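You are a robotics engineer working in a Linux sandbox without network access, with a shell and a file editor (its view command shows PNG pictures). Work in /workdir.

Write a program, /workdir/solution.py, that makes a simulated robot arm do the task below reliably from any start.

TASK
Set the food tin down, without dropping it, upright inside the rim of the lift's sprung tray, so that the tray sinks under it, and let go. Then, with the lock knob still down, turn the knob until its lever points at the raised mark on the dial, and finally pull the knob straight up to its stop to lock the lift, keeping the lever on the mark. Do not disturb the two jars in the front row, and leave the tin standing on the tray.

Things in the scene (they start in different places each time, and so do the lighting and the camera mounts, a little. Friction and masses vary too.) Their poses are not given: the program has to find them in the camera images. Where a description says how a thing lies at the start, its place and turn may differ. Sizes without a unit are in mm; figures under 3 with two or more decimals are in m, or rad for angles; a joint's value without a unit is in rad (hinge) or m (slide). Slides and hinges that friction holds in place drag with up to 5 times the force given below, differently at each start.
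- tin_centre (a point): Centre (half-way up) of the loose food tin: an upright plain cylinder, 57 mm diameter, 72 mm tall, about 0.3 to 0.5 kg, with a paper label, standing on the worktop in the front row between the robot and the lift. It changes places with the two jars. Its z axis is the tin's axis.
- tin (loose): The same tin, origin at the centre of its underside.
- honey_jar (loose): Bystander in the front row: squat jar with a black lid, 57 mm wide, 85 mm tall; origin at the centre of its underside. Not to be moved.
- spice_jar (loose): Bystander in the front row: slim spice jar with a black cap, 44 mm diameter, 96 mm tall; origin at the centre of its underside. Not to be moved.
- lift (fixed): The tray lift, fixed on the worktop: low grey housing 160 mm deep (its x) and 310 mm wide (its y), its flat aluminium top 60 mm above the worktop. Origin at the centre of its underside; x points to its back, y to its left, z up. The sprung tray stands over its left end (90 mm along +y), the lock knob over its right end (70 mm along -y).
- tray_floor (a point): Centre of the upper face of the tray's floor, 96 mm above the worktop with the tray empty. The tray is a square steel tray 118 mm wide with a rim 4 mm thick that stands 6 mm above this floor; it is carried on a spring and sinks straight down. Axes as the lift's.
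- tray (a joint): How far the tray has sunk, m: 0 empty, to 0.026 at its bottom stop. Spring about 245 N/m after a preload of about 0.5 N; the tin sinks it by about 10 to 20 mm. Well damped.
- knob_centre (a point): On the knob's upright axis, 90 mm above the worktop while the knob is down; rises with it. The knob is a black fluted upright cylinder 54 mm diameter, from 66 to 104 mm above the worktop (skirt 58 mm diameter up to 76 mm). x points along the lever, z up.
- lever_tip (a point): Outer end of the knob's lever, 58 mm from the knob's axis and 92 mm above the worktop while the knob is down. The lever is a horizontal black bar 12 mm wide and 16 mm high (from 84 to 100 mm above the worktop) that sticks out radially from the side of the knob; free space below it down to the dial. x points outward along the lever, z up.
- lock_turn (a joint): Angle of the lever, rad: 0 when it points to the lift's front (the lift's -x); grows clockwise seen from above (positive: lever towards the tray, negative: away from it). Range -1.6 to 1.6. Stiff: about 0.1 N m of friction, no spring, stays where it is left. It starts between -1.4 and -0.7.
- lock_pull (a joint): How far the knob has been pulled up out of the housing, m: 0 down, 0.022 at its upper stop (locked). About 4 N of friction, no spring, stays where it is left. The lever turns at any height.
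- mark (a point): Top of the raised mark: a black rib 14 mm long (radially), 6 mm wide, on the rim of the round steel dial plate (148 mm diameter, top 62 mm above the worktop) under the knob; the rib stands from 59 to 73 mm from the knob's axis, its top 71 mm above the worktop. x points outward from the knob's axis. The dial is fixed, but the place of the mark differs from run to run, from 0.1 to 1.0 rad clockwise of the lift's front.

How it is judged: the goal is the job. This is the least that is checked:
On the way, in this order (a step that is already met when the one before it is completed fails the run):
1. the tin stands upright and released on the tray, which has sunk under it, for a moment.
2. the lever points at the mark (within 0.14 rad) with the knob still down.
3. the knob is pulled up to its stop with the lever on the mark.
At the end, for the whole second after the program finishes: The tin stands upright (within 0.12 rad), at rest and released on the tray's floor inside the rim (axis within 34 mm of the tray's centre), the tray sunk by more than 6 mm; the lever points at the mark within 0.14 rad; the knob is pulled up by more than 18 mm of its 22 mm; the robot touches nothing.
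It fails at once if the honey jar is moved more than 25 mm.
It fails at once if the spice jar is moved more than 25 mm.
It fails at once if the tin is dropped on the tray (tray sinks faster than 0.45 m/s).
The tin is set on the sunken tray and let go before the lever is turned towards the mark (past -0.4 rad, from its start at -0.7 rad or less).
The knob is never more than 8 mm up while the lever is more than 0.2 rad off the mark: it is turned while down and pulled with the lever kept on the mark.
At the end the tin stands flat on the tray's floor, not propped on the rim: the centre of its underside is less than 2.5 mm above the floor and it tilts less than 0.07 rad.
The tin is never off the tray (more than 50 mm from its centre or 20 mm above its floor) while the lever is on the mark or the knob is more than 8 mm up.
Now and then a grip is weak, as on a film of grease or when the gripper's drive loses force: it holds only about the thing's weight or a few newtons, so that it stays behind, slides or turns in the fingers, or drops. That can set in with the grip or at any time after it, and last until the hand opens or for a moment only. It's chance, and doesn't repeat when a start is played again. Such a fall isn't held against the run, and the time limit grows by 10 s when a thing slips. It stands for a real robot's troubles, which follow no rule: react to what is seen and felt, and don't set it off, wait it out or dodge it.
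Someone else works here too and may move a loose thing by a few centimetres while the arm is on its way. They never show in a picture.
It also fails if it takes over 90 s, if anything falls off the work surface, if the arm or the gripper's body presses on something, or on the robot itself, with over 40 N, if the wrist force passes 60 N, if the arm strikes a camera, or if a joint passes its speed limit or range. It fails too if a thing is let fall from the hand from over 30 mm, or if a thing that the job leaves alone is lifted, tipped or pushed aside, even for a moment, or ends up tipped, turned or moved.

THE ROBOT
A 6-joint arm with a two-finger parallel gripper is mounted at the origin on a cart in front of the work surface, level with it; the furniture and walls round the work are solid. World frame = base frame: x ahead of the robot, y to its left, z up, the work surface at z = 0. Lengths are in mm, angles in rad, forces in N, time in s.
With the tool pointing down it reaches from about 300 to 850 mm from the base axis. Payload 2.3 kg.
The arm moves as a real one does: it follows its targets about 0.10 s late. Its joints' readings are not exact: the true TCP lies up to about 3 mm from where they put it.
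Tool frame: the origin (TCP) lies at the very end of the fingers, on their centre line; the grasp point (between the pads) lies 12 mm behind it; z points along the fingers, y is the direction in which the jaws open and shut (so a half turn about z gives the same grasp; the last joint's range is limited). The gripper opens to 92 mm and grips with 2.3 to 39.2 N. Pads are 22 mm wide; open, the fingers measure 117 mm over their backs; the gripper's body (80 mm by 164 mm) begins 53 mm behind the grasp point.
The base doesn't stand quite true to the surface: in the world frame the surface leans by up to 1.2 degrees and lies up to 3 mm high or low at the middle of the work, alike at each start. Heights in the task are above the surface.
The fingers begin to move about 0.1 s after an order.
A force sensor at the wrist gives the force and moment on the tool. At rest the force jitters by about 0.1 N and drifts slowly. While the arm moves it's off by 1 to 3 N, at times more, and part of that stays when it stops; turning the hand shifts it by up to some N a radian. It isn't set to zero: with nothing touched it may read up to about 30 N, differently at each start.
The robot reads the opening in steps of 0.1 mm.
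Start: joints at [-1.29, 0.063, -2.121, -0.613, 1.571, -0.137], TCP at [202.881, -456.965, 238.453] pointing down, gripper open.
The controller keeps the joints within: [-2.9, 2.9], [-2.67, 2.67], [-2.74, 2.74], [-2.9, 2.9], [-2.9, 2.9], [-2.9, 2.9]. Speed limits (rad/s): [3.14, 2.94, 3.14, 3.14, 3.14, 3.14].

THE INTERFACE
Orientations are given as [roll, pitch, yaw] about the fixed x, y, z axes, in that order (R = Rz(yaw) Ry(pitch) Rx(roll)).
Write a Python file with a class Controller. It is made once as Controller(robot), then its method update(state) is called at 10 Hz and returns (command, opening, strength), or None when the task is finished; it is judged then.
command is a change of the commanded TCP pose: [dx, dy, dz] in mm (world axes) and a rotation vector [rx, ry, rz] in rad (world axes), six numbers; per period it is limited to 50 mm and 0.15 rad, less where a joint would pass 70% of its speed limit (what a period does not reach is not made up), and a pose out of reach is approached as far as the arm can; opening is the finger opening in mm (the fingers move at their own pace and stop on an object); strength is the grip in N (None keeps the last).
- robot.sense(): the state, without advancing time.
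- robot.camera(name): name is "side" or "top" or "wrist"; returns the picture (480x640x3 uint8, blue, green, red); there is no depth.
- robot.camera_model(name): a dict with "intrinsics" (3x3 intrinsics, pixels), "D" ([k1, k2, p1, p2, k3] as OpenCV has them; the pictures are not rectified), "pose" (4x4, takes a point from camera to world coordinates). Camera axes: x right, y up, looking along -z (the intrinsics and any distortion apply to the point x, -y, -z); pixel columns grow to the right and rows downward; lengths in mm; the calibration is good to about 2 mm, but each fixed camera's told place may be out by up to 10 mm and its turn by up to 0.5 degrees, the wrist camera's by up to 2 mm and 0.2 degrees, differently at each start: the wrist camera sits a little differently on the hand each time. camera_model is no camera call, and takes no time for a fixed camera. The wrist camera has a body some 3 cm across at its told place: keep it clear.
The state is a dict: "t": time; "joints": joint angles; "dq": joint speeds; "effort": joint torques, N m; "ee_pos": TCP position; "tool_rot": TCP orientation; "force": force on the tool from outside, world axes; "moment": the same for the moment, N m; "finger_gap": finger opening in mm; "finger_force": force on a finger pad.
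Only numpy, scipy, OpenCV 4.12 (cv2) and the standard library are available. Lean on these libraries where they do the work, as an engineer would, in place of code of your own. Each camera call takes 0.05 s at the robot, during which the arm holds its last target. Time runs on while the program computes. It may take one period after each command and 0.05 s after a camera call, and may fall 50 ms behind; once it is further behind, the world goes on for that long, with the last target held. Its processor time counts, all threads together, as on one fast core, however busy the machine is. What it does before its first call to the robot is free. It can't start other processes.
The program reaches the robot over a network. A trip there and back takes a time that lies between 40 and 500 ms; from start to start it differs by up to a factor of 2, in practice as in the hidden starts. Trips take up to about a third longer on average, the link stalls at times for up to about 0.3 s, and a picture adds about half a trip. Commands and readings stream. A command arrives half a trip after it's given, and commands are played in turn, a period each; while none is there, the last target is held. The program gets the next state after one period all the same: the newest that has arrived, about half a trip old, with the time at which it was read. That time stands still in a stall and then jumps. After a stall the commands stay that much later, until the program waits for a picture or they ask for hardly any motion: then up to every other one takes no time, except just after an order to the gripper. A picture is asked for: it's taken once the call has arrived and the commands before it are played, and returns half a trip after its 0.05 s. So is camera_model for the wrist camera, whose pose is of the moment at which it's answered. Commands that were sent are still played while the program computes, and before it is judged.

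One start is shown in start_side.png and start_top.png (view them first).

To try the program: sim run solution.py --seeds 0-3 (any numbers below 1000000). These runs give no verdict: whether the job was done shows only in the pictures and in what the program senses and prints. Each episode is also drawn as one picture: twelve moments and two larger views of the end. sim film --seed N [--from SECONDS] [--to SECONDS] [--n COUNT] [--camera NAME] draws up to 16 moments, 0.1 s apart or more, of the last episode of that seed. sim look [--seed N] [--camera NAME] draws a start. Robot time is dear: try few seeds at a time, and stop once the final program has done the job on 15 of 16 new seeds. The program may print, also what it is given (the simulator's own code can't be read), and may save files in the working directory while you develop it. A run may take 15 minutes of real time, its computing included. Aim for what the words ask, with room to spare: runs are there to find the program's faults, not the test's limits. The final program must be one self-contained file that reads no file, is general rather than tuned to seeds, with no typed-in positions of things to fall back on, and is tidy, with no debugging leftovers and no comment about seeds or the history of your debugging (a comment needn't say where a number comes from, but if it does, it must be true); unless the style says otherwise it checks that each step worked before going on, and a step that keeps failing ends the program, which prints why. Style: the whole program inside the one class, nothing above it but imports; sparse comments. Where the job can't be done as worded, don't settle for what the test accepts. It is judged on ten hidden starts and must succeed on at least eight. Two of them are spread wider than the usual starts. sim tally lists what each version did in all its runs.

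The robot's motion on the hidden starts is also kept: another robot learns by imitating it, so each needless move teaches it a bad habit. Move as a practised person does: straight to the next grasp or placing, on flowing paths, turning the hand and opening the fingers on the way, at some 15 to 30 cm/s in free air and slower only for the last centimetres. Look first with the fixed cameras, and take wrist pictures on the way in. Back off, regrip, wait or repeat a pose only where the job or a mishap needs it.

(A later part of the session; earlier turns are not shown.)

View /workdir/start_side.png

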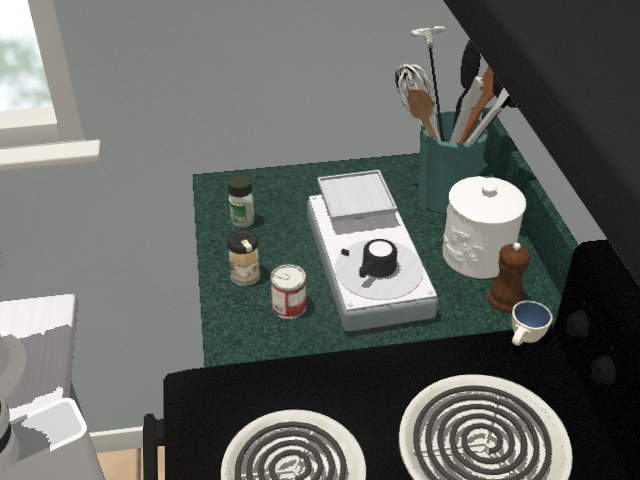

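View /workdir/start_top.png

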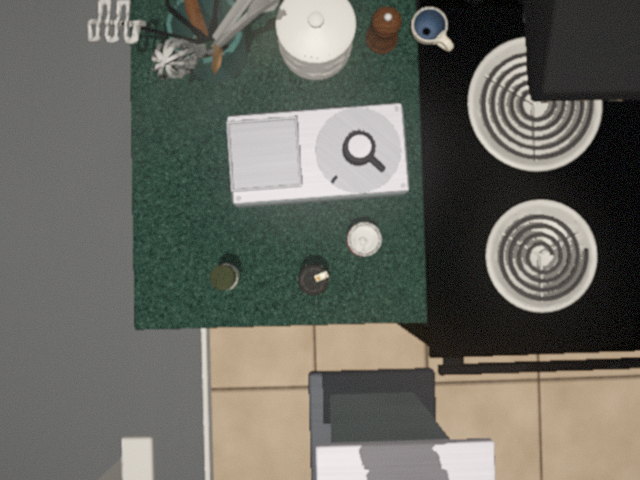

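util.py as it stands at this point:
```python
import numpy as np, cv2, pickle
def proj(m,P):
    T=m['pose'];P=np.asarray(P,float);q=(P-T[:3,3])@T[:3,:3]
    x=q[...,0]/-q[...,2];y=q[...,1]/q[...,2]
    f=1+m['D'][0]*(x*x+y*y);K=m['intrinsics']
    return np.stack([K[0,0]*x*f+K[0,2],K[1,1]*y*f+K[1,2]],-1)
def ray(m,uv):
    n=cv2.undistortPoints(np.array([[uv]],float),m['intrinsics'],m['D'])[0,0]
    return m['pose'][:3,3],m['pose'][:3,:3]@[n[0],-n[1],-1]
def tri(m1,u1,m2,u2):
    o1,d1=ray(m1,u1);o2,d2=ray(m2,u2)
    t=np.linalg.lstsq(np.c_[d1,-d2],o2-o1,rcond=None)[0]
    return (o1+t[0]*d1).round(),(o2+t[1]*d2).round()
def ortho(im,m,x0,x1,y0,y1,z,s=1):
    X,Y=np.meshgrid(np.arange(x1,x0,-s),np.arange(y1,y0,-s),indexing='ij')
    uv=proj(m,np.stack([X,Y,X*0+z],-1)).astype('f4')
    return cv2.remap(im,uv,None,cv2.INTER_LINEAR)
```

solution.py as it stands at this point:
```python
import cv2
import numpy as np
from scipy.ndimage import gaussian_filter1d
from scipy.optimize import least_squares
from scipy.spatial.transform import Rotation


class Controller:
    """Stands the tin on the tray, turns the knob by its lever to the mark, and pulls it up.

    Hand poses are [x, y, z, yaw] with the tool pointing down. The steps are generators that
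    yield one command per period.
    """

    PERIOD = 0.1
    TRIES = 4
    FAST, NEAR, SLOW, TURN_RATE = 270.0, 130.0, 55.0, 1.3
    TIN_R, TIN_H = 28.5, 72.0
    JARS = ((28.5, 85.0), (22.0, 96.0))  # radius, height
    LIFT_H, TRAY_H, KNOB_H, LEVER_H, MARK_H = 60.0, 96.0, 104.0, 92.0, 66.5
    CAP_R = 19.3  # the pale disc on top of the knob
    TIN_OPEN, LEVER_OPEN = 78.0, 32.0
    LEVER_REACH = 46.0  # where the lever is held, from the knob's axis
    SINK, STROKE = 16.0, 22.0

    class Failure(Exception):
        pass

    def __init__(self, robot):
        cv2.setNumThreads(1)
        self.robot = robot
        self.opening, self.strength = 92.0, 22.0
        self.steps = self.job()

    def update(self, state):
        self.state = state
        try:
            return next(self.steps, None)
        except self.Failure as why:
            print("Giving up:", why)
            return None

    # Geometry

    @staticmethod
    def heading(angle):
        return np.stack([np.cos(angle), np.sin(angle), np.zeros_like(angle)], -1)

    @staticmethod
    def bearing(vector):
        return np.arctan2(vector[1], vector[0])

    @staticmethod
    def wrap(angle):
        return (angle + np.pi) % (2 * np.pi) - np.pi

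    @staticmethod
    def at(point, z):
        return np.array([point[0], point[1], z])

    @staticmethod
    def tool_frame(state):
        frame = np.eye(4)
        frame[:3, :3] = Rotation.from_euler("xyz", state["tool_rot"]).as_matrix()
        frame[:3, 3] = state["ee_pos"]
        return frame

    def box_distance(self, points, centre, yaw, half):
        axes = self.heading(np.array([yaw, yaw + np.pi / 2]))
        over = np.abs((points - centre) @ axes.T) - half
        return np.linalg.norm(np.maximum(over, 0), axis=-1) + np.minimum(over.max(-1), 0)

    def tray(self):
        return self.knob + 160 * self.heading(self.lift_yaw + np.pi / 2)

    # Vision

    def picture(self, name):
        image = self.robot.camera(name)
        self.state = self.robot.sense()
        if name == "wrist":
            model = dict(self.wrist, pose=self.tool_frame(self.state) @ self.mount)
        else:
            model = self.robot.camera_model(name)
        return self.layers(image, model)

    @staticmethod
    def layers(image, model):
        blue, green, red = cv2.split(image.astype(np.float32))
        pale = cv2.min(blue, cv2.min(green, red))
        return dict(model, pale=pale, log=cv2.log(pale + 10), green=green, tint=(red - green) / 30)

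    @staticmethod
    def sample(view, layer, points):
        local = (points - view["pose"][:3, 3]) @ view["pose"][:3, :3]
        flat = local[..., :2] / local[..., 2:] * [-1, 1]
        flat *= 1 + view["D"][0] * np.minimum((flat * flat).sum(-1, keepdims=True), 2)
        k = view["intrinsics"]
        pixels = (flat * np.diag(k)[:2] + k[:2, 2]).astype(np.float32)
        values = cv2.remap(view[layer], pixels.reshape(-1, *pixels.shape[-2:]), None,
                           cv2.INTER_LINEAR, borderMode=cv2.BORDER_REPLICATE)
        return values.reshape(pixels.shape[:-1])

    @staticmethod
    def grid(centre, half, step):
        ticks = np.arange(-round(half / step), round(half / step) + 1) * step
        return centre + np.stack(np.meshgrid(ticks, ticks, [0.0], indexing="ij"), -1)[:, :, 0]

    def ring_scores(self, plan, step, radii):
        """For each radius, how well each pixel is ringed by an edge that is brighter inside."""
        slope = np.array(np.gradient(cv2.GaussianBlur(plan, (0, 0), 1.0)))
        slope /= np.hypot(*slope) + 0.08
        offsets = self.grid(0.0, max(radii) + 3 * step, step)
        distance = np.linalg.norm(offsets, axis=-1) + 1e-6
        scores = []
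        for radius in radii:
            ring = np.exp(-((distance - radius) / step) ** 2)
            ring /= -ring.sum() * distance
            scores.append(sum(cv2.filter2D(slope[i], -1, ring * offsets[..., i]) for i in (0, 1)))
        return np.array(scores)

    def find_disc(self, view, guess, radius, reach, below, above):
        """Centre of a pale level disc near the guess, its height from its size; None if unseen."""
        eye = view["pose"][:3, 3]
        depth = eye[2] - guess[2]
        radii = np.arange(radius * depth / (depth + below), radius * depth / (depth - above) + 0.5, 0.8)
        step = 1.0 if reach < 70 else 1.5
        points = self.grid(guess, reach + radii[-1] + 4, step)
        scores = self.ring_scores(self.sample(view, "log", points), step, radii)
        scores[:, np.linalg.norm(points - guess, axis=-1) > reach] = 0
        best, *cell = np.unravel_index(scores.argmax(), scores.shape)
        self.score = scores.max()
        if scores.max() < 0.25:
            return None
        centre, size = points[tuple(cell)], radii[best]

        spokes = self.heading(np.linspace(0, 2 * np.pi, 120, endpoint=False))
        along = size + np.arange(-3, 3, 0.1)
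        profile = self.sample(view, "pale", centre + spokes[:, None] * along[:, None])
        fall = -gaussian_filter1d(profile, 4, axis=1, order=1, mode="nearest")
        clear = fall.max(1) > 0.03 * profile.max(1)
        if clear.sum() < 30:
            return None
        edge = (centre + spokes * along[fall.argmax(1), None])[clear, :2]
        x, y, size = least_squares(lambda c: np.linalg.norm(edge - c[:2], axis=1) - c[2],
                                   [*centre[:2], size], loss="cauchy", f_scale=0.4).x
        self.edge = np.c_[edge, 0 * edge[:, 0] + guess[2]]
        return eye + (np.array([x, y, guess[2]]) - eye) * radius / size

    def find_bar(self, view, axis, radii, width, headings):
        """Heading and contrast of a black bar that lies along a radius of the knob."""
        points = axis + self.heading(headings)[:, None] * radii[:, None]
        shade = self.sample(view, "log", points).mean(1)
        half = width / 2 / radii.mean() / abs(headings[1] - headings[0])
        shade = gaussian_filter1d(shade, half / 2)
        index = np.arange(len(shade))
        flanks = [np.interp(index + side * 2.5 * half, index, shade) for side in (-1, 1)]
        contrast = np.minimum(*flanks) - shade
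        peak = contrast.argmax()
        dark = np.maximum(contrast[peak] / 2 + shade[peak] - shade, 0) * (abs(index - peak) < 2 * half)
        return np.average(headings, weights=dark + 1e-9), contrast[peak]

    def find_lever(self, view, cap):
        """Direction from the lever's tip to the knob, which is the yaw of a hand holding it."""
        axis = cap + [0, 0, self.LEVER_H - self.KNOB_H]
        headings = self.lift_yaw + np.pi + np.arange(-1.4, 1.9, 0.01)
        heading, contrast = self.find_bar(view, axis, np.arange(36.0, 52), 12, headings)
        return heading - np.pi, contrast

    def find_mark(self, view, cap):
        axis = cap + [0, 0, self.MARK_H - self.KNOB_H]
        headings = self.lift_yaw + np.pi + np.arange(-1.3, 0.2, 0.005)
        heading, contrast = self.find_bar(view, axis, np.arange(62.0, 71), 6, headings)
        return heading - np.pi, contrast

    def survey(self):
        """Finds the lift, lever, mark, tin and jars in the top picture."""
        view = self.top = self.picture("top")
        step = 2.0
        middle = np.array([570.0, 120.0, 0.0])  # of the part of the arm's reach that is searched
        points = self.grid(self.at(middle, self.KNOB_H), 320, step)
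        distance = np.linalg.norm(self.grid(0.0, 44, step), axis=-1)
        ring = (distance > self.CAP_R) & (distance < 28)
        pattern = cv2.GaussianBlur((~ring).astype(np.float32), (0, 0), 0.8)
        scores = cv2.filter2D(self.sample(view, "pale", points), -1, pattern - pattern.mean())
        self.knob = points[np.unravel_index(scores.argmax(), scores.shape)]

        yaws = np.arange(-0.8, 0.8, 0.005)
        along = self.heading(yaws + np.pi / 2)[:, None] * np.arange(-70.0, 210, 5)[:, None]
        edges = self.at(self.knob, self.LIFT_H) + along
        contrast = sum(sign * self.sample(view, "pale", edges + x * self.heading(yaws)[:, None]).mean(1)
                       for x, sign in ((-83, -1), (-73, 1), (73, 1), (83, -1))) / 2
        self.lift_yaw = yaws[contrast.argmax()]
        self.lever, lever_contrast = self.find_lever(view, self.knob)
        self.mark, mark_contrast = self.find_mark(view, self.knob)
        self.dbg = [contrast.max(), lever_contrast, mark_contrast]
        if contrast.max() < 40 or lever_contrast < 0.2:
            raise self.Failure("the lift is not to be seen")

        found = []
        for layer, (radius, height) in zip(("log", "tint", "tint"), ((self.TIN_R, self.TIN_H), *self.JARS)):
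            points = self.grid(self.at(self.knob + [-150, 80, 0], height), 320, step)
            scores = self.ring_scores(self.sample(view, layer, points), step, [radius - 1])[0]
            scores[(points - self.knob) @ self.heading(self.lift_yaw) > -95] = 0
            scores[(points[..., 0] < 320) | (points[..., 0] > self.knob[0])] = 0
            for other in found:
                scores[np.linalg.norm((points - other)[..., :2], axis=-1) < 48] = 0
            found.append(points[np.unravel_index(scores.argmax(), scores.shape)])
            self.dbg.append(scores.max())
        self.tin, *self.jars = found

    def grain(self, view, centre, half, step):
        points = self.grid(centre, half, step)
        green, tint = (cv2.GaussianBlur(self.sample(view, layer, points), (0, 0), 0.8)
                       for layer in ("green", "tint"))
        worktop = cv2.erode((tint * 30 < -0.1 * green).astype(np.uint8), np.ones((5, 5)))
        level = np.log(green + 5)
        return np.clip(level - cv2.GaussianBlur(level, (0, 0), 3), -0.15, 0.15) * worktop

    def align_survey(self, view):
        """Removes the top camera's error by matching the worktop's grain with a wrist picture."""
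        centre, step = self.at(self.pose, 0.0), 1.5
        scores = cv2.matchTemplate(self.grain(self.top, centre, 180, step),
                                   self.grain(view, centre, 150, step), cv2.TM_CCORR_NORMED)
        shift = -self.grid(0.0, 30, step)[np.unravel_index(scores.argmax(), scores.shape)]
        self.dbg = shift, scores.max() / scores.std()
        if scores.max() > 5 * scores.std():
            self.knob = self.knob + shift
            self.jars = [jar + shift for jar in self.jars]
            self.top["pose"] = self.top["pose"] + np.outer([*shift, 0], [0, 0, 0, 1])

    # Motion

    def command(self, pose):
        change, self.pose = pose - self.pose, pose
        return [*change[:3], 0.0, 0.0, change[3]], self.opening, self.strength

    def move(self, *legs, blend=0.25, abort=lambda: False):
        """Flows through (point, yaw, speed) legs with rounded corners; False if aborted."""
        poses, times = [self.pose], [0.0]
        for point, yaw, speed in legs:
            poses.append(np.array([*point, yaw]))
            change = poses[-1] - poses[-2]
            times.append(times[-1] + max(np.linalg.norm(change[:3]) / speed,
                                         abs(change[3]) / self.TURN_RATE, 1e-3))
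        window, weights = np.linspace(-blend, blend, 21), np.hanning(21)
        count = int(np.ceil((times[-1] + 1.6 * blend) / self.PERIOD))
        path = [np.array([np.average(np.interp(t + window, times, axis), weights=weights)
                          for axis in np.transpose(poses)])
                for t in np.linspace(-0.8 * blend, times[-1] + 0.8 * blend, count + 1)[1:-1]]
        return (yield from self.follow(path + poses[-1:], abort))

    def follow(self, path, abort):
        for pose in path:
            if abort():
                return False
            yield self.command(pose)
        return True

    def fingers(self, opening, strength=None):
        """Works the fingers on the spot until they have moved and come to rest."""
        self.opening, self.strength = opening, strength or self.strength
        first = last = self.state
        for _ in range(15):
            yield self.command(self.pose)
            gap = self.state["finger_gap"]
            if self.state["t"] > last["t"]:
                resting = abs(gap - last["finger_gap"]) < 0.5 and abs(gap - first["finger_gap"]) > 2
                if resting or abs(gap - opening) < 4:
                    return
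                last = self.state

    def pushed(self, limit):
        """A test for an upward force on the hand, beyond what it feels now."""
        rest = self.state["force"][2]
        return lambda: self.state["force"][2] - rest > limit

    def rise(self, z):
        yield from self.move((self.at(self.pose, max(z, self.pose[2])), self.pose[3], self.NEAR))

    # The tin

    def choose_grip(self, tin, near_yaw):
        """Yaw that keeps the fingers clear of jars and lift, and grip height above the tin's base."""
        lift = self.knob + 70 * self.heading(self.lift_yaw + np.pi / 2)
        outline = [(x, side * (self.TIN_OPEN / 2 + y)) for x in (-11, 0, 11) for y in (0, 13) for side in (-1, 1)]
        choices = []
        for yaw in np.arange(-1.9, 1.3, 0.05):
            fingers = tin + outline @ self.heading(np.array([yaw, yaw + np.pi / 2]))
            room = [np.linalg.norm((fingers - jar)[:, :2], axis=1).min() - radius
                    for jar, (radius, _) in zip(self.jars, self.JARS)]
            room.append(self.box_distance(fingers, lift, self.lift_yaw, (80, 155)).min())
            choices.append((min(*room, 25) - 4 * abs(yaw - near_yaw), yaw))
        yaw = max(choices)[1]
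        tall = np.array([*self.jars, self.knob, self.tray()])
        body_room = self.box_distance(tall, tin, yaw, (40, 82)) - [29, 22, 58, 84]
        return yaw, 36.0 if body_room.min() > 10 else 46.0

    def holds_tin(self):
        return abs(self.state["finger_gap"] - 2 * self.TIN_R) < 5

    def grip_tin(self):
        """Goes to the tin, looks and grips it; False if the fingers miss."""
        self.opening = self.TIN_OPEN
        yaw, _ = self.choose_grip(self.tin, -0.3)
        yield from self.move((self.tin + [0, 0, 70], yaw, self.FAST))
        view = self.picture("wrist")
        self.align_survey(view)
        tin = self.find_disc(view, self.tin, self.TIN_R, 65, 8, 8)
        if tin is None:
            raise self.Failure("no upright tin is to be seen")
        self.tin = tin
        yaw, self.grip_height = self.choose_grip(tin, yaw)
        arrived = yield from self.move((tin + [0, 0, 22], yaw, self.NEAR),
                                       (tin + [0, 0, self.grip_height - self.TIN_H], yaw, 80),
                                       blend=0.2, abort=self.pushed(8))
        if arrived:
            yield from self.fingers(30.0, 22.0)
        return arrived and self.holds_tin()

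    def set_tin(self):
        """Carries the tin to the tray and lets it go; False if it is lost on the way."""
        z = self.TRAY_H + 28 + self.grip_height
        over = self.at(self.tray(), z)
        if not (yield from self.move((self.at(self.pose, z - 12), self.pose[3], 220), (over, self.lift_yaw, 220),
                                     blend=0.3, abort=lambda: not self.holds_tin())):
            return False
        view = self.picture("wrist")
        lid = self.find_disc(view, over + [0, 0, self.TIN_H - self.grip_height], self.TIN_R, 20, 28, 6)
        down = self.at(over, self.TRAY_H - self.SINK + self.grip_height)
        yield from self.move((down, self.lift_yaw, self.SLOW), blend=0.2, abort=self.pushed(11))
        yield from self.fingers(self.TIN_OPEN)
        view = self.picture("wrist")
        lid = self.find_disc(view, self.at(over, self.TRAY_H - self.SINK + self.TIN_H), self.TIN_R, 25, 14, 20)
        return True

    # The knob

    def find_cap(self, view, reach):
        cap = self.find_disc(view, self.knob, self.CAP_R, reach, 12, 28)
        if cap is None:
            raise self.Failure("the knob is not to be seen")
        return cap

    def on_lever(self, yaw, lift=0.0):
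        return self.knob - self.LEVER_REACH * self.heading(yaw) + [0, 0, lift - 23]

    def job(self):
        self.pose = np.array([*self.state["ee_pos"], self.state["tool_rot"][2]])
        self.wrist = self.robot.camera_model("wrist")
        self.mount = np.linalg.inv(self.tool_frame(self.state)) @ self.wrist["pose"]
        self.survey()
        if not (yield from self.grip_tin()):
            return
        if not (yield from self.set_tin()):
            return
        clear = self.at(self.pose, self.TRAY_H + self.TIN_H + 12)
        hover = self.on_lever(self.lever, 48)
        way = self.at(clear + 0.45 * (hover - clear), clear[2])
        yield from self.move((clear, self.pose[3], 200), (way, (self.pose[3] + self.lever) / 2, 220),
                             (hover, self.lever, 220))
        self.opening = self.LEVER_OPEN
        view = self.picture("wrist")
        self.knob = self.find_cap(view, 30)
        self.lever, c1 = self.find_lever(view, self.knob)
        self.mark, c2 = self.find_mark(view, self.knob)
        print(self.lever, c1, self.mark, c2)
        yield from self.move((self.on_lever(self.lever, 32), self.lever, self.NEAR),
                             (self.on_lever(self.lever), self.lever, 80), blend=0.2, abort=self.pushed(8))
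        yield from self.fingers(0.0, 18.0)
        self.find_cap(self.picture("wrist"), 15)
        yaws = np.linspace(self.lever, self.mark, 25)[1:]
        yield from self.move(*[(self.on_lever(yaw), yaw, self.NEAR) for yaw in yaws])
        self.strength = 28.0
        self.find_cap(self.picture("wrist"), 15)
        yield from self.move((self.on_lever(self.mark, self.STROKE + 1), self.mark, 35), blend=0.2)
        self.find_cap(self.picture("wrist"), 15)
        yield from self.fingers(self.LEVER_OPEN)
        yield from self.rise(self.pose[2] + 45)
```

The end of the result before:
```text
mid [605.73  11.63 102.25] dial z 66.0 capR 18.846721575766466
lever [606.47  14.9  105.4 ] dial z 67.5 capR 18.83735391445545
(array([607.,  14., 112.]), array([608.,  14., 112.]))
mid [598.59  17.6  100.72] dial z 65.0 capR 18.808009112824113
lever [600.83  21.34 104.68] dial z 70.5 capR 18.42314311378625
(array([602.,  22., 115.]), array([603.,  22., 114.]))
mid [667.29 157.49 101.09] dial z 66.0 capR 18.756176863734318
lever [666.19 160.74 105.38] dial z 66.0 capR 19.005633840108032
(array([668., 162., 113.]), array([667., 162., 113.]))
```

```bash
cd /workdir; sed -i 's/CAP_R = 19.3/CAP_R = 18.8/' solution.py; python3 - <<'E'
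s=open('solution.py').read()
s=s.replace("""        yield from self.move((clear, self.pose[3], 200), (way, (self.pose[3] + self.lever) / 2, 220),
                             (hover, self.lever, 220))
        self.opening = self.LEVER_OPEN
""","""        yield from self.move((clear, self.pose[3], 200), (way, (self.pose[3] + self.lever) / 2, 220),
                             (hover, self.lever, 220), narrow=(clear[2] - 3, self.LEVER_OPEN))
""")
s=s.replace("blend=0.25, abort=lambda: False):","blend=0.25, abort=lambda: False, narrow=None):")
s=s.replace("""        return (yield from self.follow(path + poses[-1:], abort))

    def follow(self, path, abort):
        for pose in path:
            if abort():
                return False
""","""        for pose in path + poses[-1:]:
            if abort():
                return False
            if narrow and self.state["ee_pos"][2] > narrow[0]:
                self.opening = narrow[1]
""")
s=s.replace("self.TRAY_H + self.TIN_H + 12)","self.TRAY_H + self.TIN_H + 16)").replace("clear[2] - 3","clear[2] - 10")
s=s.replace("self.TRAY_H - self.SINK + self.grip_height)","self.TRAY_H - self.SINK + self.grip_height + 3)")
open('solution.py','w').write(s)
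E
cat > show.py <<'E'
import pickle,sys,cv2,numpy as np
from util import proj
np.set_printoptions(precision=1,suppress=True,linewidth=170)
R=[]
for f in [a for a in sys.argv[1:] if a.endswith('pkl')]:
    d=pickle.load(open(f,'rb'));I=[p[0].copy() for p in d['pics']]
    for k,a,r in d['ev']:
        if r is not None:
            t=np.linspace(0,6.28,40)
            for u in proj(d['pics'][k][1],r+a[1]*np.c_[np.cos(t),np.sin(t),0*t]): cv2.circle(I[k],(int(round(u[0])),int(round(u[1]))),2,(255,0,255),-1)
    I=[cv2.resize(i,(480,360),interpolation=cv2.INTER_AREA) for i in I]
    while len(I)%4: I.append(I[0]*0)
    R+=[np.hstack(I[i:i+4]) for i in range(0,len(I),4)]
    if '-l' in sys.argv:
        for s,p,o in d['log']: print('%.2f'%s['t'],s['ee_pos'],'%.2f'%s['tool_rot'][2],p[:3],'%.2f'%p[3],'F',s['force'],'Mz %.2f'%s['moment'][2],'gap %.1f/%d ff %.1f'%(s['finger_gap'],o,s['finger_force']))
cv2.imwrite('m.png',np.vstack(R))
E
cat solution.py devtail.py > dev.py; sim run dev.py --seeds 1 | tee out.txt; python3 show.py -l $(grep -o 'data/r.*pkl' out.txt) | tail -n +22
```

View /workdir/m.png

```text
seed 1: ran (19.65 s, 0.12 s of it while the program computed)
  peaks (forces smoothed over 0.04 s; joint_speed as a share of its limit): {'wrist_N': 27.78, 'joint_speed': 0.48}
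  printed:
    survey [658. 174. 104.] 0.17 [ 1.26 -0.48] [442.  52.  72.] [array([446., 294.,  85.]), array([450., 142.,  96.])] [144.04   1.02   0.81   0.73   0.69   0.62]
    align [  7.5 -10.5   0. ] 9.799349
    t=3.3 disc 28.5 [448.9   39.31  74.29] [  6.9  -12.69   2.29] 0.72 tcp [441.08  51.41 142.33] gap 78.0 [ 3.34 -7.17 -4.19]
    t=8.1 disc 28.5 [636.28 319.4  193.98] [-2.15 -1.79 -2.02] 0.44 tcp [637.67 319.63 169.58] gap 56.9 [ 3.44 -2.04 -8.82]
    t=9.9 disc 28.5 [637.64 320.88 154.89] [-0.79 -0.31  2.89] 0.34 tcp [638.69 320.77 129.72] gap 78.0 [ 3.29 -2.11 -3.9 ]
    t=11.9 disc 18.8 [666.53 160.09 108.17] [ 1.03 -3.41  4.17] 0.8 tcp [651.98 120.23 131.69] gap 31.9 [-1.6   1.17 -3.96]
    1.2507370305602485 1.3113128645666716 -0.44036241248464947 1.3176850839094705
    t=13.6 disc 18.8 [666.41 161.38 108.83] [-0.12  1.3   0.66] 0.82 tcp [651.84 115.88  85.39] gap 11.9 [-5.65  2.02 -3.22]
    t=15.7 disc 18.8 [666.44 162.33 109.09] [-0.09  2.24  0.91] 0.83 tcp [623.   180.12  85.34] gap 12.5 [-17.34  -3.8    5.13]
    t=17.0 disc 18.8 [666.25 162.45 129.91] [-0.28  2.36 21.74] 0.82 tcp [622.94 179.83 107.  ] gap 12.3 [ -3.74  -3.15 -13.21]
    data/r17682_584.pkl
seed 1 drawn, picture: /workdir/pics/film_6_1.png
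1 run
2.51 [379.4 -77.1 166.5] -0.85 [420.9   7.1 150.5] -0.79 F [ 2.4 -6.8 -3.7] Mz -0.01 gap 78.0/78 ff 0.0
2.62 [391.3 -52.1 161.8] -0.83 [431.   28.5 146.4] -0.77 F [ 3.5 -7.4 -2.7] Mz -0.00 gap 78.0/78 ff 0.0
2.71 [401.3 -30.9 157.8] -0.82 [438.2  43.8 143.5] -0.76 F [ 3.1 -8.8 -3.7] Mz -0.01 gap 78.0/78 ff 0.0
2.82 [413.   -5.9 153. ] -0.80 [441.4  50.7 142.2] -0.75 F [ 2.3 -7.9 -3.1] Mz -0.01 gap 78.0/78 ff 0.0
2.91 [422.7  14.7 149. ] -0.78 [442.  52. 142.] -0.75 F [ 2.7 -7.7 -4.3] Mz -0.02 gap 78.0/78 ff 0.0
3.01 [431.7  33.9 145.1] -0.76 [442.2  51.7 141. ] -0.75 F [ 2.4 -6.8 -4.3] Mz -0.02 gap 78.0/78 ff 0.0
3.37 [441.2  51.4 142.5] -0.75 [443.   50.2 135.5] -0.75 F [ 2.9 -7.3 -4. ] Mz -0.00 gap 78.0/78 ff 0.0
3.48 [441.6  51.4 142.8] -0.75 [444.6  47.3 124.9] -0.75 F [ 3.2 -7.3 -4.2] Mz -0.02 gap 78.0/78 ff 0.0
3.58 [442.6  51.3 142.9] -0.75 [446.4  43.9 112.7] -0.75 F [ 2.7 -7.1 -4.5] Mz -0.01 gap 78.0/78 ff 0.0
3.69 [444.6  50.2 139.6] -0.75 [448.   41.  101.1] -0.75 F [ 2.7 -7.4 -4.4] Mz -0.02 gap 78.0/78 ff 0.0
3.78 [445.8  48.5 133.3] -0.75 [448.8  39.6  91.3] -0.75 F [ 3.3 -6.6 -3.6] Mz -0.01 gap 78.0/78 ff 0.0
3.88 [447.   45.7 122.9] -0.75 [448.9  39.3  83.1] -0.75 F [ 2.7 -6.9 -4.5] Mz -0.02 gap 78.0/78 ff 0.0
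3.97 [447.7  42.7 110.4] -0.75 [448.9  39.3  75.1] -0.75 F [ 2.6 -7.  -5.6] Mz -0.03 gap 78.0/78 ff 0.0
4.08 [448.4  39.9  96.2] -0.75 [448.9  39.3  67.2] -0.75 F [ 3.1 -7.3 -4.4] Mz -0.02 gap 78.0/78 ff 0.0
4.16 [448.8  39.1  89. ] -0.75 [448.9  39.3  59.3] -0.75 F [ 3.3 -7.3 -3.9] Mz -0.02 gap 78.0/78 ff 0.0
4.28 [449.2  38.8  79.9] -0.75 [448.9  39.3  52.5] -0.75 F [ 3.5 -7.1 -4.1] Mz -0.02 gap 78.0/78 ff 0.0
4.38 [449.5  38.8  72.5] -0.75 [448.9  39.3  48.9] -0.75 F [ 3.3 -7.3 -3.5] Mz -0.03 gap 78.0/78 ff 0.0
4.48 [449.5  38.8  64. ] -0.75 [448.9  39.3  48.3] -0.75 F [ 3.1 -7.2 -3.8] Mz -0.02 gap 78.0/78 ff 0.0
4.58 [449.3  38.8  56.2] -0.75 [448.9  39.3  48.3] -0.75 F [ 3.3 -7.5 -3.6] Mz -0.01 gap 78.0/30 ff 0.0
4.67 [448.6  38.8  50.4] -0.75 [448.9  39.3  48.3] -0.75 F [ 3.2 -7.7 -4.7] Mz -0.00 gap 78.0/30 ff 0.0
4.78 [448.4  38.8  47.8] -0.75 [448.9  39.3  48.3] -0.75 F [ 3.1 -7.1 -4.5] Mz -0.02 gap 78.0/30 ff 0.0
4.88 [449.   38.8  48.6] -0.75 [448.9  39.3  48.3] -0.75 F [ 3.1 -7.4 -4. ] Mz -0.02 gap 75.9/30 ff 0.0
4.98 [449.4  38.8  49.3] -0.75 [448.9  39.3  48.3] -0.75 F [ 2.8 -7.7 -3.8] Mz -0.01 gap 64.9/30 ff 0.0
5.07 [449.4  38.8  49.4] -0.75 [448.9  39.3  48.3] -0.75 F [ 3.4 -8.  -4.6] Mz 0.00 gap 56.9/30 ff 22.0
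5.18 [449.4  38.8  49.4] -0.75 [448.9  39.3  49.2] -0.75 F [ 3.8 -8.  -4.9] Mz -0.01 gap 56.9/30 ff 22.0
5.28 [449.4  38.8  49.5] -0.75 [448.9  39.3  53.8] -0.75 F [ 3.8 -8.  -5.1] Mz -0.01 gap 56.9/30 ff 22.0
5.38 [449.4  38.8  49.4] -0.75 [448.9  39.3  64.7] -0.75 F [ 3.7 -8.1 -4.1] Mz -0.01 gap 56.9/30 ff 22.0
5.48 [449.4  38.8  49.5] -0.75 [448.9  39.3  81.7] -0.75 F [ 3.9 -7.3 -6.5] Mz -0.02 gap 56.9/30 ff 22.0
5.58 [447.7  38.9  50. ] -0.75 [448.9  39.3 102.3] -0.75 F [ 3.1 -7.1 -9.8] Mz -0.01 gap 56.9/30 ff 22.0
5.66 [446.6  39.   53.7] -0.75 [449.3  39.9 123. ] -0.75 F [  3.   -7.2 -10.2] Mz -0.01 gap 56.9/30 ff 22.0
5.78 [445.6  39.1  68.9] -0.75 [451.4  43.1 140.6] -0.74 F [  3.2  -7.  -10.5] Mz -0.02 gap 56.9/30 ff 22.0
5.89 [445.6  39.1  89.7] -0.75 [457.   51.3 152.3] -0.71 F [  2.6  -7.1 -10.2] Mz -0.00 gap 56.9/30 ff 22.0
5.98 [446.9  39.  110.3] -0.75 [466.1  64.9 157.9] -0.67 F [ 1.5 -8.2 -9.4] Mz -0.03 gap 56.9/30 ff 22.0
6.08 [448.8  40.  129.9] -0.75 [477.4  81.7 159.8] -0.61 F [ 3.3 -8.4 -7.6] Mz -0.03 gap 56.9/30 ff 22.0
6.17 [452.5  44.2 145.9] -0.73 [489.3  99.3 160.6] -0.55 F [ 3.2 -8.  -8.1] Mz -0.03 gap 56.9/30 ff 22.0
6.26 [458.6  52.7 156.1] -0.70 [501.2 117.  161.3] -0.50 F [ 3.  -7.  -7.4] Mz -0.03 gap 56.9/30 ff 22.0
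6.38 [470.5  70.6 161.5] -0.64 [513.1 134.8 162.1] -0.44 F [ 2.6 -6.7 -8.8] Mz -0.03 gap 56.9/30 ff 22.0
6.48 [481.5  87.8 161.4] -0.59 [525.  152.5 162.8] -0.38 F [ 3.4 -6.9 -9.7] Mz -0.01 gap 56.9/30 ff 22.0
6.58 [492.  104.1 160.9] -0.53 [536.9 170.2 163.6] -0.32 F [ 2.6 -5.8 -8.5] Mz -0.02 gap 56.9/30 ff 22.0
6.67 [503.9 121.8 161.2] -0.48 [548.8 187.9 164.3] -0.27 F [ 2.9 -6.7 -9. ] Mz -0.04 gap 56.9/30 ff 22.0
6.79 [517.8 142.4 162.2] -0.41 [560.7 205.6 165.1] -0.21 F [  3.   -5.5 -10.1] Mz -0.03 gap 56.9/30 ff 22.0
6.88 [528.8 158.5 162.9] -0.36 [572.6 223.3 165.8] -0.15 F [ 4.2 -5.2 -9.4] Mz -0.04 gap 56.9/30 ff 22.0
6.98 [540.8 176.2 163.7] -0.30 [584.5 241.  166.6] -0.09 F [ 3.4 -5.2 -9.2] Mz -0.03 gap 56.9/30 ff 22.0
7.08 [552.7 193.8 164.4] -0.24 [596.4 258.7 167.3] -0.03 F [ 3.6 -4.3 -8.5] Mz -0.04 gap 56.9/30 ff 22.0
7.18 [564.6 211.5 165.1] -0.18 [608.3 276.4 168.1] 0.02 F [ 2.8 -3.7 -9.8] Mz -0.03 gap 56.9/30 ff 22.0
7.29 [577.6 230.6 165.8] -0.12 [619.8 293.5 168.8] 0.08 F [ 3.8 -5.2 -9.4] Mz -0.05 gap 56.9/30 ff 22.0
7.37 [586.6 243.8 166.4] -0.08 [629.3 307.6 169.4] 0.13 F [ 2.8 -4.  -8.3] Mz -0.04 gap 56.9/30 ff 22.0
7.47 [598.5 261.5 167.1] -0.02 [635.3 316.6 169.8] 0.15 F [ 4.3 -4.  -7.8] Mz -0.03 gap 56.9/30 ff 22.0
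7.58 [611.4 280.4 167.8] 0.04 [637.9 320.4 170. ] 0.17 F [ 3.1 -3.1 -9.1] Mz -0.05 gap 56.9/30 ff 22.0
7.68 [623.3 297.8 168.6] 0.10 [638.4 321.2 170. ] 0.17 F [ 3.7 -3.6 -8.5] Mz -0.03 gap 56.9/30 ff 22.0
7.78 [631.6 309.9 168.9] 0.14 [638.4 321.2 169.6] 0.17 F [ 3.6 -2.8 -8.3] Mz -0.03 gap 56.9/30 ff 22.0
8.15 [637.6 319.7 169.6] 0.17 [638.4 321.2 167.3] 0.17 F [ 3.4 -2.4 -8.8] Mz -0.03 gap 56.9/30 ff 22.0
8.26 [638.  320.  170.2] 0.17 [638.4 321.2 162.8] 0.17 F [ 3.3 -2.4 -8.9] Mz -0.05 gap 56.9/30 ff 22.0
8.37 [638.3 320.3 170.7] 0.17 [638.4 321.2 157.5] 0.17 F [ 3.2 -2.4 -8.5] Mz -0.04 gap 56.9/30 ff 22.0
8.44 [638.3 320.5 170.1] 0.17 [638.4 321.2 152.2] 0.17 F [ 3.  -2.2 -9.1] Mz -0.04 gap 56.9/30 ff 22.0
8.54 [639.4 321.  168.4] 0.17 [638.4 321.2 146.8] 0.17 F [ 3.3 -1.9 -8.7] Mz -0.02 gap 56.9/30 ff 22.0
8.65 [639.2 320.9 162.5] 0.17 [638.4 321.2 141.5] 0.17 F [ 3.1 -2.1 -8.8] Mz -0.03 gap 56.9/30 ff 22.0
8.77 [638.3 320.6 154.5] 0.17 [638.4 321.2 136.2] 0.17 F [ 3.6 -2.2 -9.2] Mz -0.03 gap 56.9/30 ff 22.0
8.85 [638.3 320.6 149.8] 0.17 [638.4 321.2 131.7] 0.17 F [ 3.4 -2.5 -8.9] Mz -0.03 gap 56.9/30 ff 22.0
8.95 [638.6 320.8 145.2] 0.17 [638.4 321.2 129.4] 0.17 F [ 2.7 -2.3 -7.7] Mz -0.02 gap 56.9/30 ff 22.0
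9.04 [639.  320.9 141.1] 0.17 [638.4 321.2 129. ] 0.17 F [ 2.8 -2.6 -6.4] Mz -0.05 gap 56.9/30 ff 22.0
9.15 [639.  320.9 135.8] 0.17 [638.4 321.2 129. ] 0.17 F [ 2.9 -2.4 -4.5] Mz -0.05 gap 56.9/78 ff 22.0
9.26 [638.9 320.9 131.6] 0.17 [638.4 321.2 129. ] 0.17 F [ 3.8 -1.6 -4.2] Mz -0.03 gap 56.9/78 ff 22.0
9.34 [638.9 320.9 130.1] 0.17 [638.4 321.2 129. ] 0.17 F [ 3.8 -1.6 -4.4] Mz -0.02 gap 56.9/78 ff 22.0
9.46 [638.9 320.9 130. ] 0.17 [638.4 321.2 129. ] 0.17 F [ 3.3 -2.1 -4.4] Mz -0.02 gap 59.0/78 ff 0.0
9.56 [638.8 320.8 129.9] 0.17 [638.4 321.2 129. ] 0.17 F [ 3.5 -1.9 -3.9] Mz -0.02 gap 70.1/78 ff 0.0
9.62 [638.8 320.8 129.8] 0.17 [638.4 321.2 130.1] 0.17 F [ 3.4 -2.1 -3.8] Mz -0.03 gap 76.0/78 ff 0.0
10.03 [638.7 320.8 129.7] 0.17 [638.4 321.2 135.9] 0.17 F [ 3.2 -2.  -4. ] Mz -0.03 gap 78.0/78 ff 0.0
10.12 [638.7 320.8 129.7] 0.17 [638.4 321.1 148.8] 0.17 F [ 3.3 -1.9 -3.8] Mz -0.03 gap 78.0/78 ff 0.0
10.22 [638.3 320.6 129.8] 0.17 [638.5 319.4 165.3] 0.18 F [ 3.5 -2.2 -4.1] Mz -0.02 gap 78.0/78 ff 0.0
10.31 [637.1 320.1 131.9] 0.17 [639.  311.7 177.7] 0.23 F [ 3.9 -2.5 -4.7] Mz -0.04 gap 78.0/78 ff 0.0
10.43 [637.1 320.1 144.9] 0.17 [640.  296.4 183.1] 0.32 F [ 3.3 -2.3 -4.3] Mz -0.03 gap 78.0/78 ff 0.0
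10.49 [637.7 320.3 157. ] 0.18 [641.3 276.3 184. ] 0.44 F [ 4.1 -2.4 -4.5] Mz -0.04 gap 78.0/78 ff 0.0
10.62 [639.5 314.9 178.3] 0.23 [642.6 255.3 183.6] 0.56 F [ 4.2 -1.7 -5.1] Mz -0.03 gap 78.0/32 ff 0.0
10.72 [641.4 303.8 187. ] 0.30 [643.9 234.6 181.1] 0.68 F [ 2.5 -1.6 -3. ] Mz -0.02 gap 78.0/32 ff 0.0
10.82 [641.8 284.4 188.4] 0.41 [645.2 214.7 175.2] 0.79 F [ 1.6  0.7 -3.4] Mz -0.05 gap 78.0/32 ff 0.0
10.91 [642.3 266.8 187.1] 0.51 [646.4 195.4 166.5] 0.89 F [ 2.6  0.1 -3.3] Mz -0.01 gap 75.1/32 ff 0.0
11.03 [643.8 242.4 184.9] 0.64 [647.7 176.2 157. ] 0.98 F [ 0.5 -0.8 -3.6] Mz -0.02 gap 61.7/32 ff 0.0
11.12 [645.5 223.4 181.3] 0.75 [648.9 157.1 147.5] 1.07 F [ 1.3  0.6 -4.1] Mz -0.01 gap 48.8/32 ff 0.0
11.22 [646.9 205.7 175. ] 0.84 [650.  139.3 138.7] 1.16 F [ 0.8  1.4 -3.4] Mz 0.00 gap 36.9/32 ff 0.0
11.32 [648.1 184.8 165.2] 0.95 [650.8 126.6 132.4] 1.22 F [-0.1  2.3 -4. ] Mz 0.01 gap 32.5/32 ff 0.0
11.42 [649.1 167.2 156.1] 1.03 [651.2 120.8 129.5] 1.25 F [ 0.6  1.4 -5.3] Mz 0.02 gap 32.1/32 ff 0.0
11.50 [650.  151.7 148. ] 1.11 [651.2 119.8 129. ] 1.26 F [-0.9  0.8 -4.6] Mz 0.02 gap 32.1/32 ff 0.0
11.62 [650.9 133.3 138.3] 1.19 [651.3 119.5 128.2] 1.26 F [-2.2  0.4 -4.5] Mz 0.04 gap 31.9/32 ff 0.0
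11.96 [652.  120.2 131.6] 1.26 [651.5 118.5 124.1] 1.25 F [-1.4  1.1 -3.8] Mz 0.03 gap 31.9/32 ff 0.0
12.07 [651.8 120.2 130.9] 1.26 [651.9 117.1 116.6] 1.25 F [-1.4  1.  -4.1] Mz 0.02 gap 31.9/32 ff 0.0
12.18 [651.8 119.8 129.6] 1.26 [652.  116.5 108.7] 1.25 F [-1.7  1.3 -3.9] Mz 0.04 gap 31.9/32 ff 0.0
12.28 [652.2 118.7 126.4] 1.25 [652.1 116.4 101.3] 1.25 F [-1.5  1.5 -3.9] Mz 0.04 gap 31.9/32 ff 0.0
12.37 [652.4 117.4 120.3] 1.25 [652.1 116.4  94.2] 1.25 F [-1.6  1.  -4. ] Mz 0.04 gap 31.9/32 ff 0.0
12.47 [652.  116.2 111.1] 1.25 [652.1 116.4  88.5] 1.25 F [-1.6  1.5 -3.5] Mz 0.04 gap 31.9/32 ff 0.0
12.57 [651.5 115.9 102. ] 1.25 [652.1 116.4  85.7] 1.25 F [-1.3  1.5 -3.8] Mz 0.02 gap 31.9/32 ff 0.0
12.67 [651.8 115.9  96.8] 1.25 [652.1 116.4  85.2] 1.25 F [-1.3  1.3 -3.3] Mz 0.03 gap 31.9/32 ff 0.0
12.78 [652.2 115.9  91. ] 1.25 [652.1 116.4  85.2] 1.25 F [-1.6  1.1 -3.7] Mz 0.02 gap 31.9/0 ff 0.0
12.84 [651.9 115.9  87.7] 1.25 [652.1 116.4  85.2] 1.25 F [-1.1  1.5 -4.1] Mz 0.02 gap 31.9/0 ff 0.0
12.97 [651.8 115.9  85.1] 1.25 [652.1 116.4  85.2] 1.25 F [-1.1  1.2 -4.2] Mz 0.02 gap 31.9/0 ff 0.0
13.07 [652.  115.9  85.3] 1.25 [652.1 116.4  85.2] 1.25 F [-1.4  1.4 -3.8] Mz 0.04 gap 28.4/0 ff 0.0
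13.18 [652.  115.9  85.3] 1.25 [652.1 116.4  85.2] 1.25 F [-1.4  1.2 -4. ] Mz 0.02 gap 16.7/0 ff 0.0
13.25 [651.9 115.9  85.3] 1.25 [652.1 116.4  85.2] 1.25 F [-7.9  1.2 -1.2] Mz 0.02 gap 11.9/0 ff 18.0
13.38 [651.8 115.9  85.4] 1.25 [651.8 116.5  85.2] 1.24 F [-5.6  2.3 -3.1] Mz -0.04 gap 11.9/0 ff 18.0
13.73 [651.8 115.9  85.4] 1.25 [650.3 117.2  85.2] 1.21 F [-5.6  2.2 -3.1] Mz -0.03 gap 11.9/0 ff 18.0
13.83 [651.8 115.9  85.4] 1.25 [647.  118.7  85.2] 1.13 F [-5.5  2.  -3.1] Mz -0.04 gap 11.9/0 ff 18.0
13.95 [651.7 115.9  85.4] 1.24 [642.6 121.2  85.2] 1.02 F [-8.3  3.  -3.6] Mz 0.30 gap 11.9/0 ff 18.0
14.03 [651.2 116.1  85.5] 1.22 [638.  124.4  85.2] 0.90 F [-2.5  2.5 -6.5] Mz 0.45 gap 12.0/0 ff 18.1
14.13 [648.8 117.   85.5] 1.15 [633.9 128.2  85.2] 0.77 F [-1.6  1.5 -6.2] Mz 0.50 gap 12.2/0 ff 18.3
14.23 [645.  118.8  85.5] 1.06 [630.2 132.4  85.2] 0.65 F [-2.2  0.5 -4.7] Mz 0.49 gap 12.2/0 ff 18.4
14.34 [640.6 121.4  85.5] 0.95 [627.1 137.1  85.2] 0.53 F [-2.6 -0.1 -5. ] Mz 0.53 gap 12.3/0 ff 18.5
14.43 [637.  124.   85.5] 0.85 [624.6 142.1  85.2] 0.41 F [-2.4 -1.1 -4.8] Mz 0.50 gap 12.3/0 ff 18.6
14.55 [631.9 128.8  85.5] 0.70 [622.7 147.4  85.2] 0.28 F [-4.1 -2.2 -3.4] Mz 0.50 gap 12.5/0 ff 18.7
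14.65 [628.4 133.1  85.5] 0.57 [621.4 152.8  85.2] 0.16 F [-6.  -4.8 -1.2] Mz 0.49 gap 12.6/0 ff 18.9
14.74 [625.8 137.3  85.4] 0.46 [620.9 158.4  85.2] 0.04 F [-8.2 -6.2  0.8] Mz 0.45 gap 12.7/0 ff 18.9
14.84 [623.3 142.2  85.4] 0.34 [621.  164.   85.2] -0.09 F [-12.5  -7.3   4.7] Mz 0.43 gap 12.8/0 ff 19.1
14.94 [621.5 147.6  85.3] 0.22 [621.9 169.5  85.2] -0.21 F [-17.5  -9.7   6.5] Mz 0.38 gap 12.9/0 ff 18.9
15.03 [620.3 152.4  85.3] 0.11 [623.1 174.5  85.2] -0.32 F [-19.2  -9.2   8.3] Mz 0.36 gap 12.9/0 ff 19.0
15.11 [619.5 157.4  85.4] 0.01 [624.2 177.9  85.2] -0.40 F [-14.6  -7.6   3.6] Mz 0.31 gap 12.9/0 ff 18.7
15.23 [619.5 165.2  85.3] -0.14 [624.8 179.4  85.2] -0.43 F [-21.4  -5.8   7.9] Mz 0.23 gap 12.8/0 ff 18.5
15.34 [620.4 171.6  85.3] -0.27 [624.9 179.7  85.2] -0.44 F [-20.9  -5.6   7.4] Mz 0.15 gap 12.7/0 ff 18.2
15.43 [621.5 176.   85.3] -0.35 [624.9 179.7  85.4] -0.44 F [-21.2  -5.2   8.7] Mz 0.07 gap 12.6/0 ff 18.0
15.81 [623.  180.1  85.3] -0.44 [624.9 179.7  86.9] -0.44 F [-17.   -3.5   5.1] Mz 0.09 gap 12.5/0 ff 18.0
15.92 [623.  180.2  85.4] -0.44 [624.9 179.7  89.9] -0.44 F [-15.8  -2.9   4.2] Mz 0.14 gap 12.3/0 ff 27.8
16.02 [623.  180.2  85.4] -0.44 [624.9 179.7  93.3] -0.44 F [-15.5  -2.7   4.6] Mz 0.11 gap 12.3/0 ff 27.8
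16.12 [623.  180.1  85.6] -0.44 [624.9 179.7  96.7] -0.44 F [-8.7 -3.9 -1.9] Mz 0.16 gap 12.3/0 ff 27.8
16.23 [622.9 179.8  86.8] -0.44 [624.9 179.7 100.1] -0.44 F [  3.4  -3.4 -13.5] Mz 0.22 gap 12.3/0 ff 27.7
16.32 [623.  179.8  89.9] -0.44 [624.9 179.7 103.5] -0.44 F [  1.2  -3.1 -13.7] Mz 0.20 gap 12.3/0 ff 27.7
16.41 [623.  179.8  93.3] -0.44 [624.9 179.7 106.4] -0.44 F [ -1.8  -3.5 -13.9] Mz 0.21 gap 12.3/0 ff 27.8
16.52 [623.  179.8  97.8] -0.44 [624.9 179.7 107.9] -0.44 F [ -2.8  -3.3 -14.1] Mz 0.20 gap 12.3/0 ff 27.8
16.62 [623.  179.8 101.1] -0.44 [624.9 179.7 108.2] -0.44 F [ -2.8  -3.2 -13.5] Mz 0.19 gap 12.3/0 ff 27.8
16.71 [623.  179.8 103.7] -0.44 [624.9 179.7 108.2] -0.44 F [ -3.3  -3.2 -13.7] Mz 0.21 gap 12.3/32 ff 27.8
17.07 [622.9 179.8 107. ] -0.44 [624.9 179.7 108.2] -0.44 F [ -3.9  -3.1 -13.3] Mz 0.18 gap 12.3/32 ff 27.8
17.15 [622.9 179.8 107. ] -0.44 [624.9 179.7 108.2] -0.44 F [ -3.7  -3.  -13.1] Mz 0.20 gap 12.3/32 ff 27.8
17.26 [624.5 179.2 108.6] -0.44 [624.9 179.7 108.2] -0.44 F [ 3.1 -6.2 -5.2] Mz -0.02 gap 16.8/32 ff 0.0
17.36 [627.  179.1 111.3] -0.44 [624.9 179.7 108.8] -0.44 F [ 4.  -6.  -4.5] Mz -0.02 gap 28.2/32 ff 0.0
17.46 [627.1 179.1 111.6] -0.44 [624.9 179.7 112.2] -0.44 F [ 3.9 -5.7 -4.1] Mz -0.03 gap 31.6/32 ff 0.0
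17.52 [627.1 179.2 111.5] -0.44 [624.9 179.7 119.8] -0.44 F [ 3.9 -5.7 -4.3] Mz -0.03 gap 31.8/32 ff 0.0
17.65 [627.1 179.2 111.5] -0.44 [624.9 179.7 130.7] -0.44 F [ 3.7 -5.7 -4.4] Mz -0.02 gap 31.9/32 ff 0.0
17.77 [626.6 179.2 111.3] -0.44 [624.9 179.7 141.6] -0.44 F [ 3.5 -5.6 -4.4] Mz -0.02 gap 31.9/32 ff 0.0
17.86 [625.1 178.9 112.7] -0.44 [624.9 179.7 149.2] -0.44 F [ 4.4 -5.4 -4.2] Mz -0.03 gap 31.9/32 ff 0.0
17.96 [624.2 178.8 120. ] -0.44 [624.9 179.7 152.5] -0.44 F [ 3.7 -5.3 -5.2] Mz -0.03 gap 31.9/32 ff 0.0
18.07 [625.2 179.  133.8] -0.44 [624.9 179.7 153.2] -0.44 F [ 4.3 -5.  -3.6] Mz -0.05 gap 31.9/32 ff 0.0
18.17 [626.2 179.2 146.1] -0.44 [624.9 179.7 153.2] -0.44 F [ 3.4 -5.6 -3.5] Mz -0.03 gap 31.9/32 ff 0.0
```

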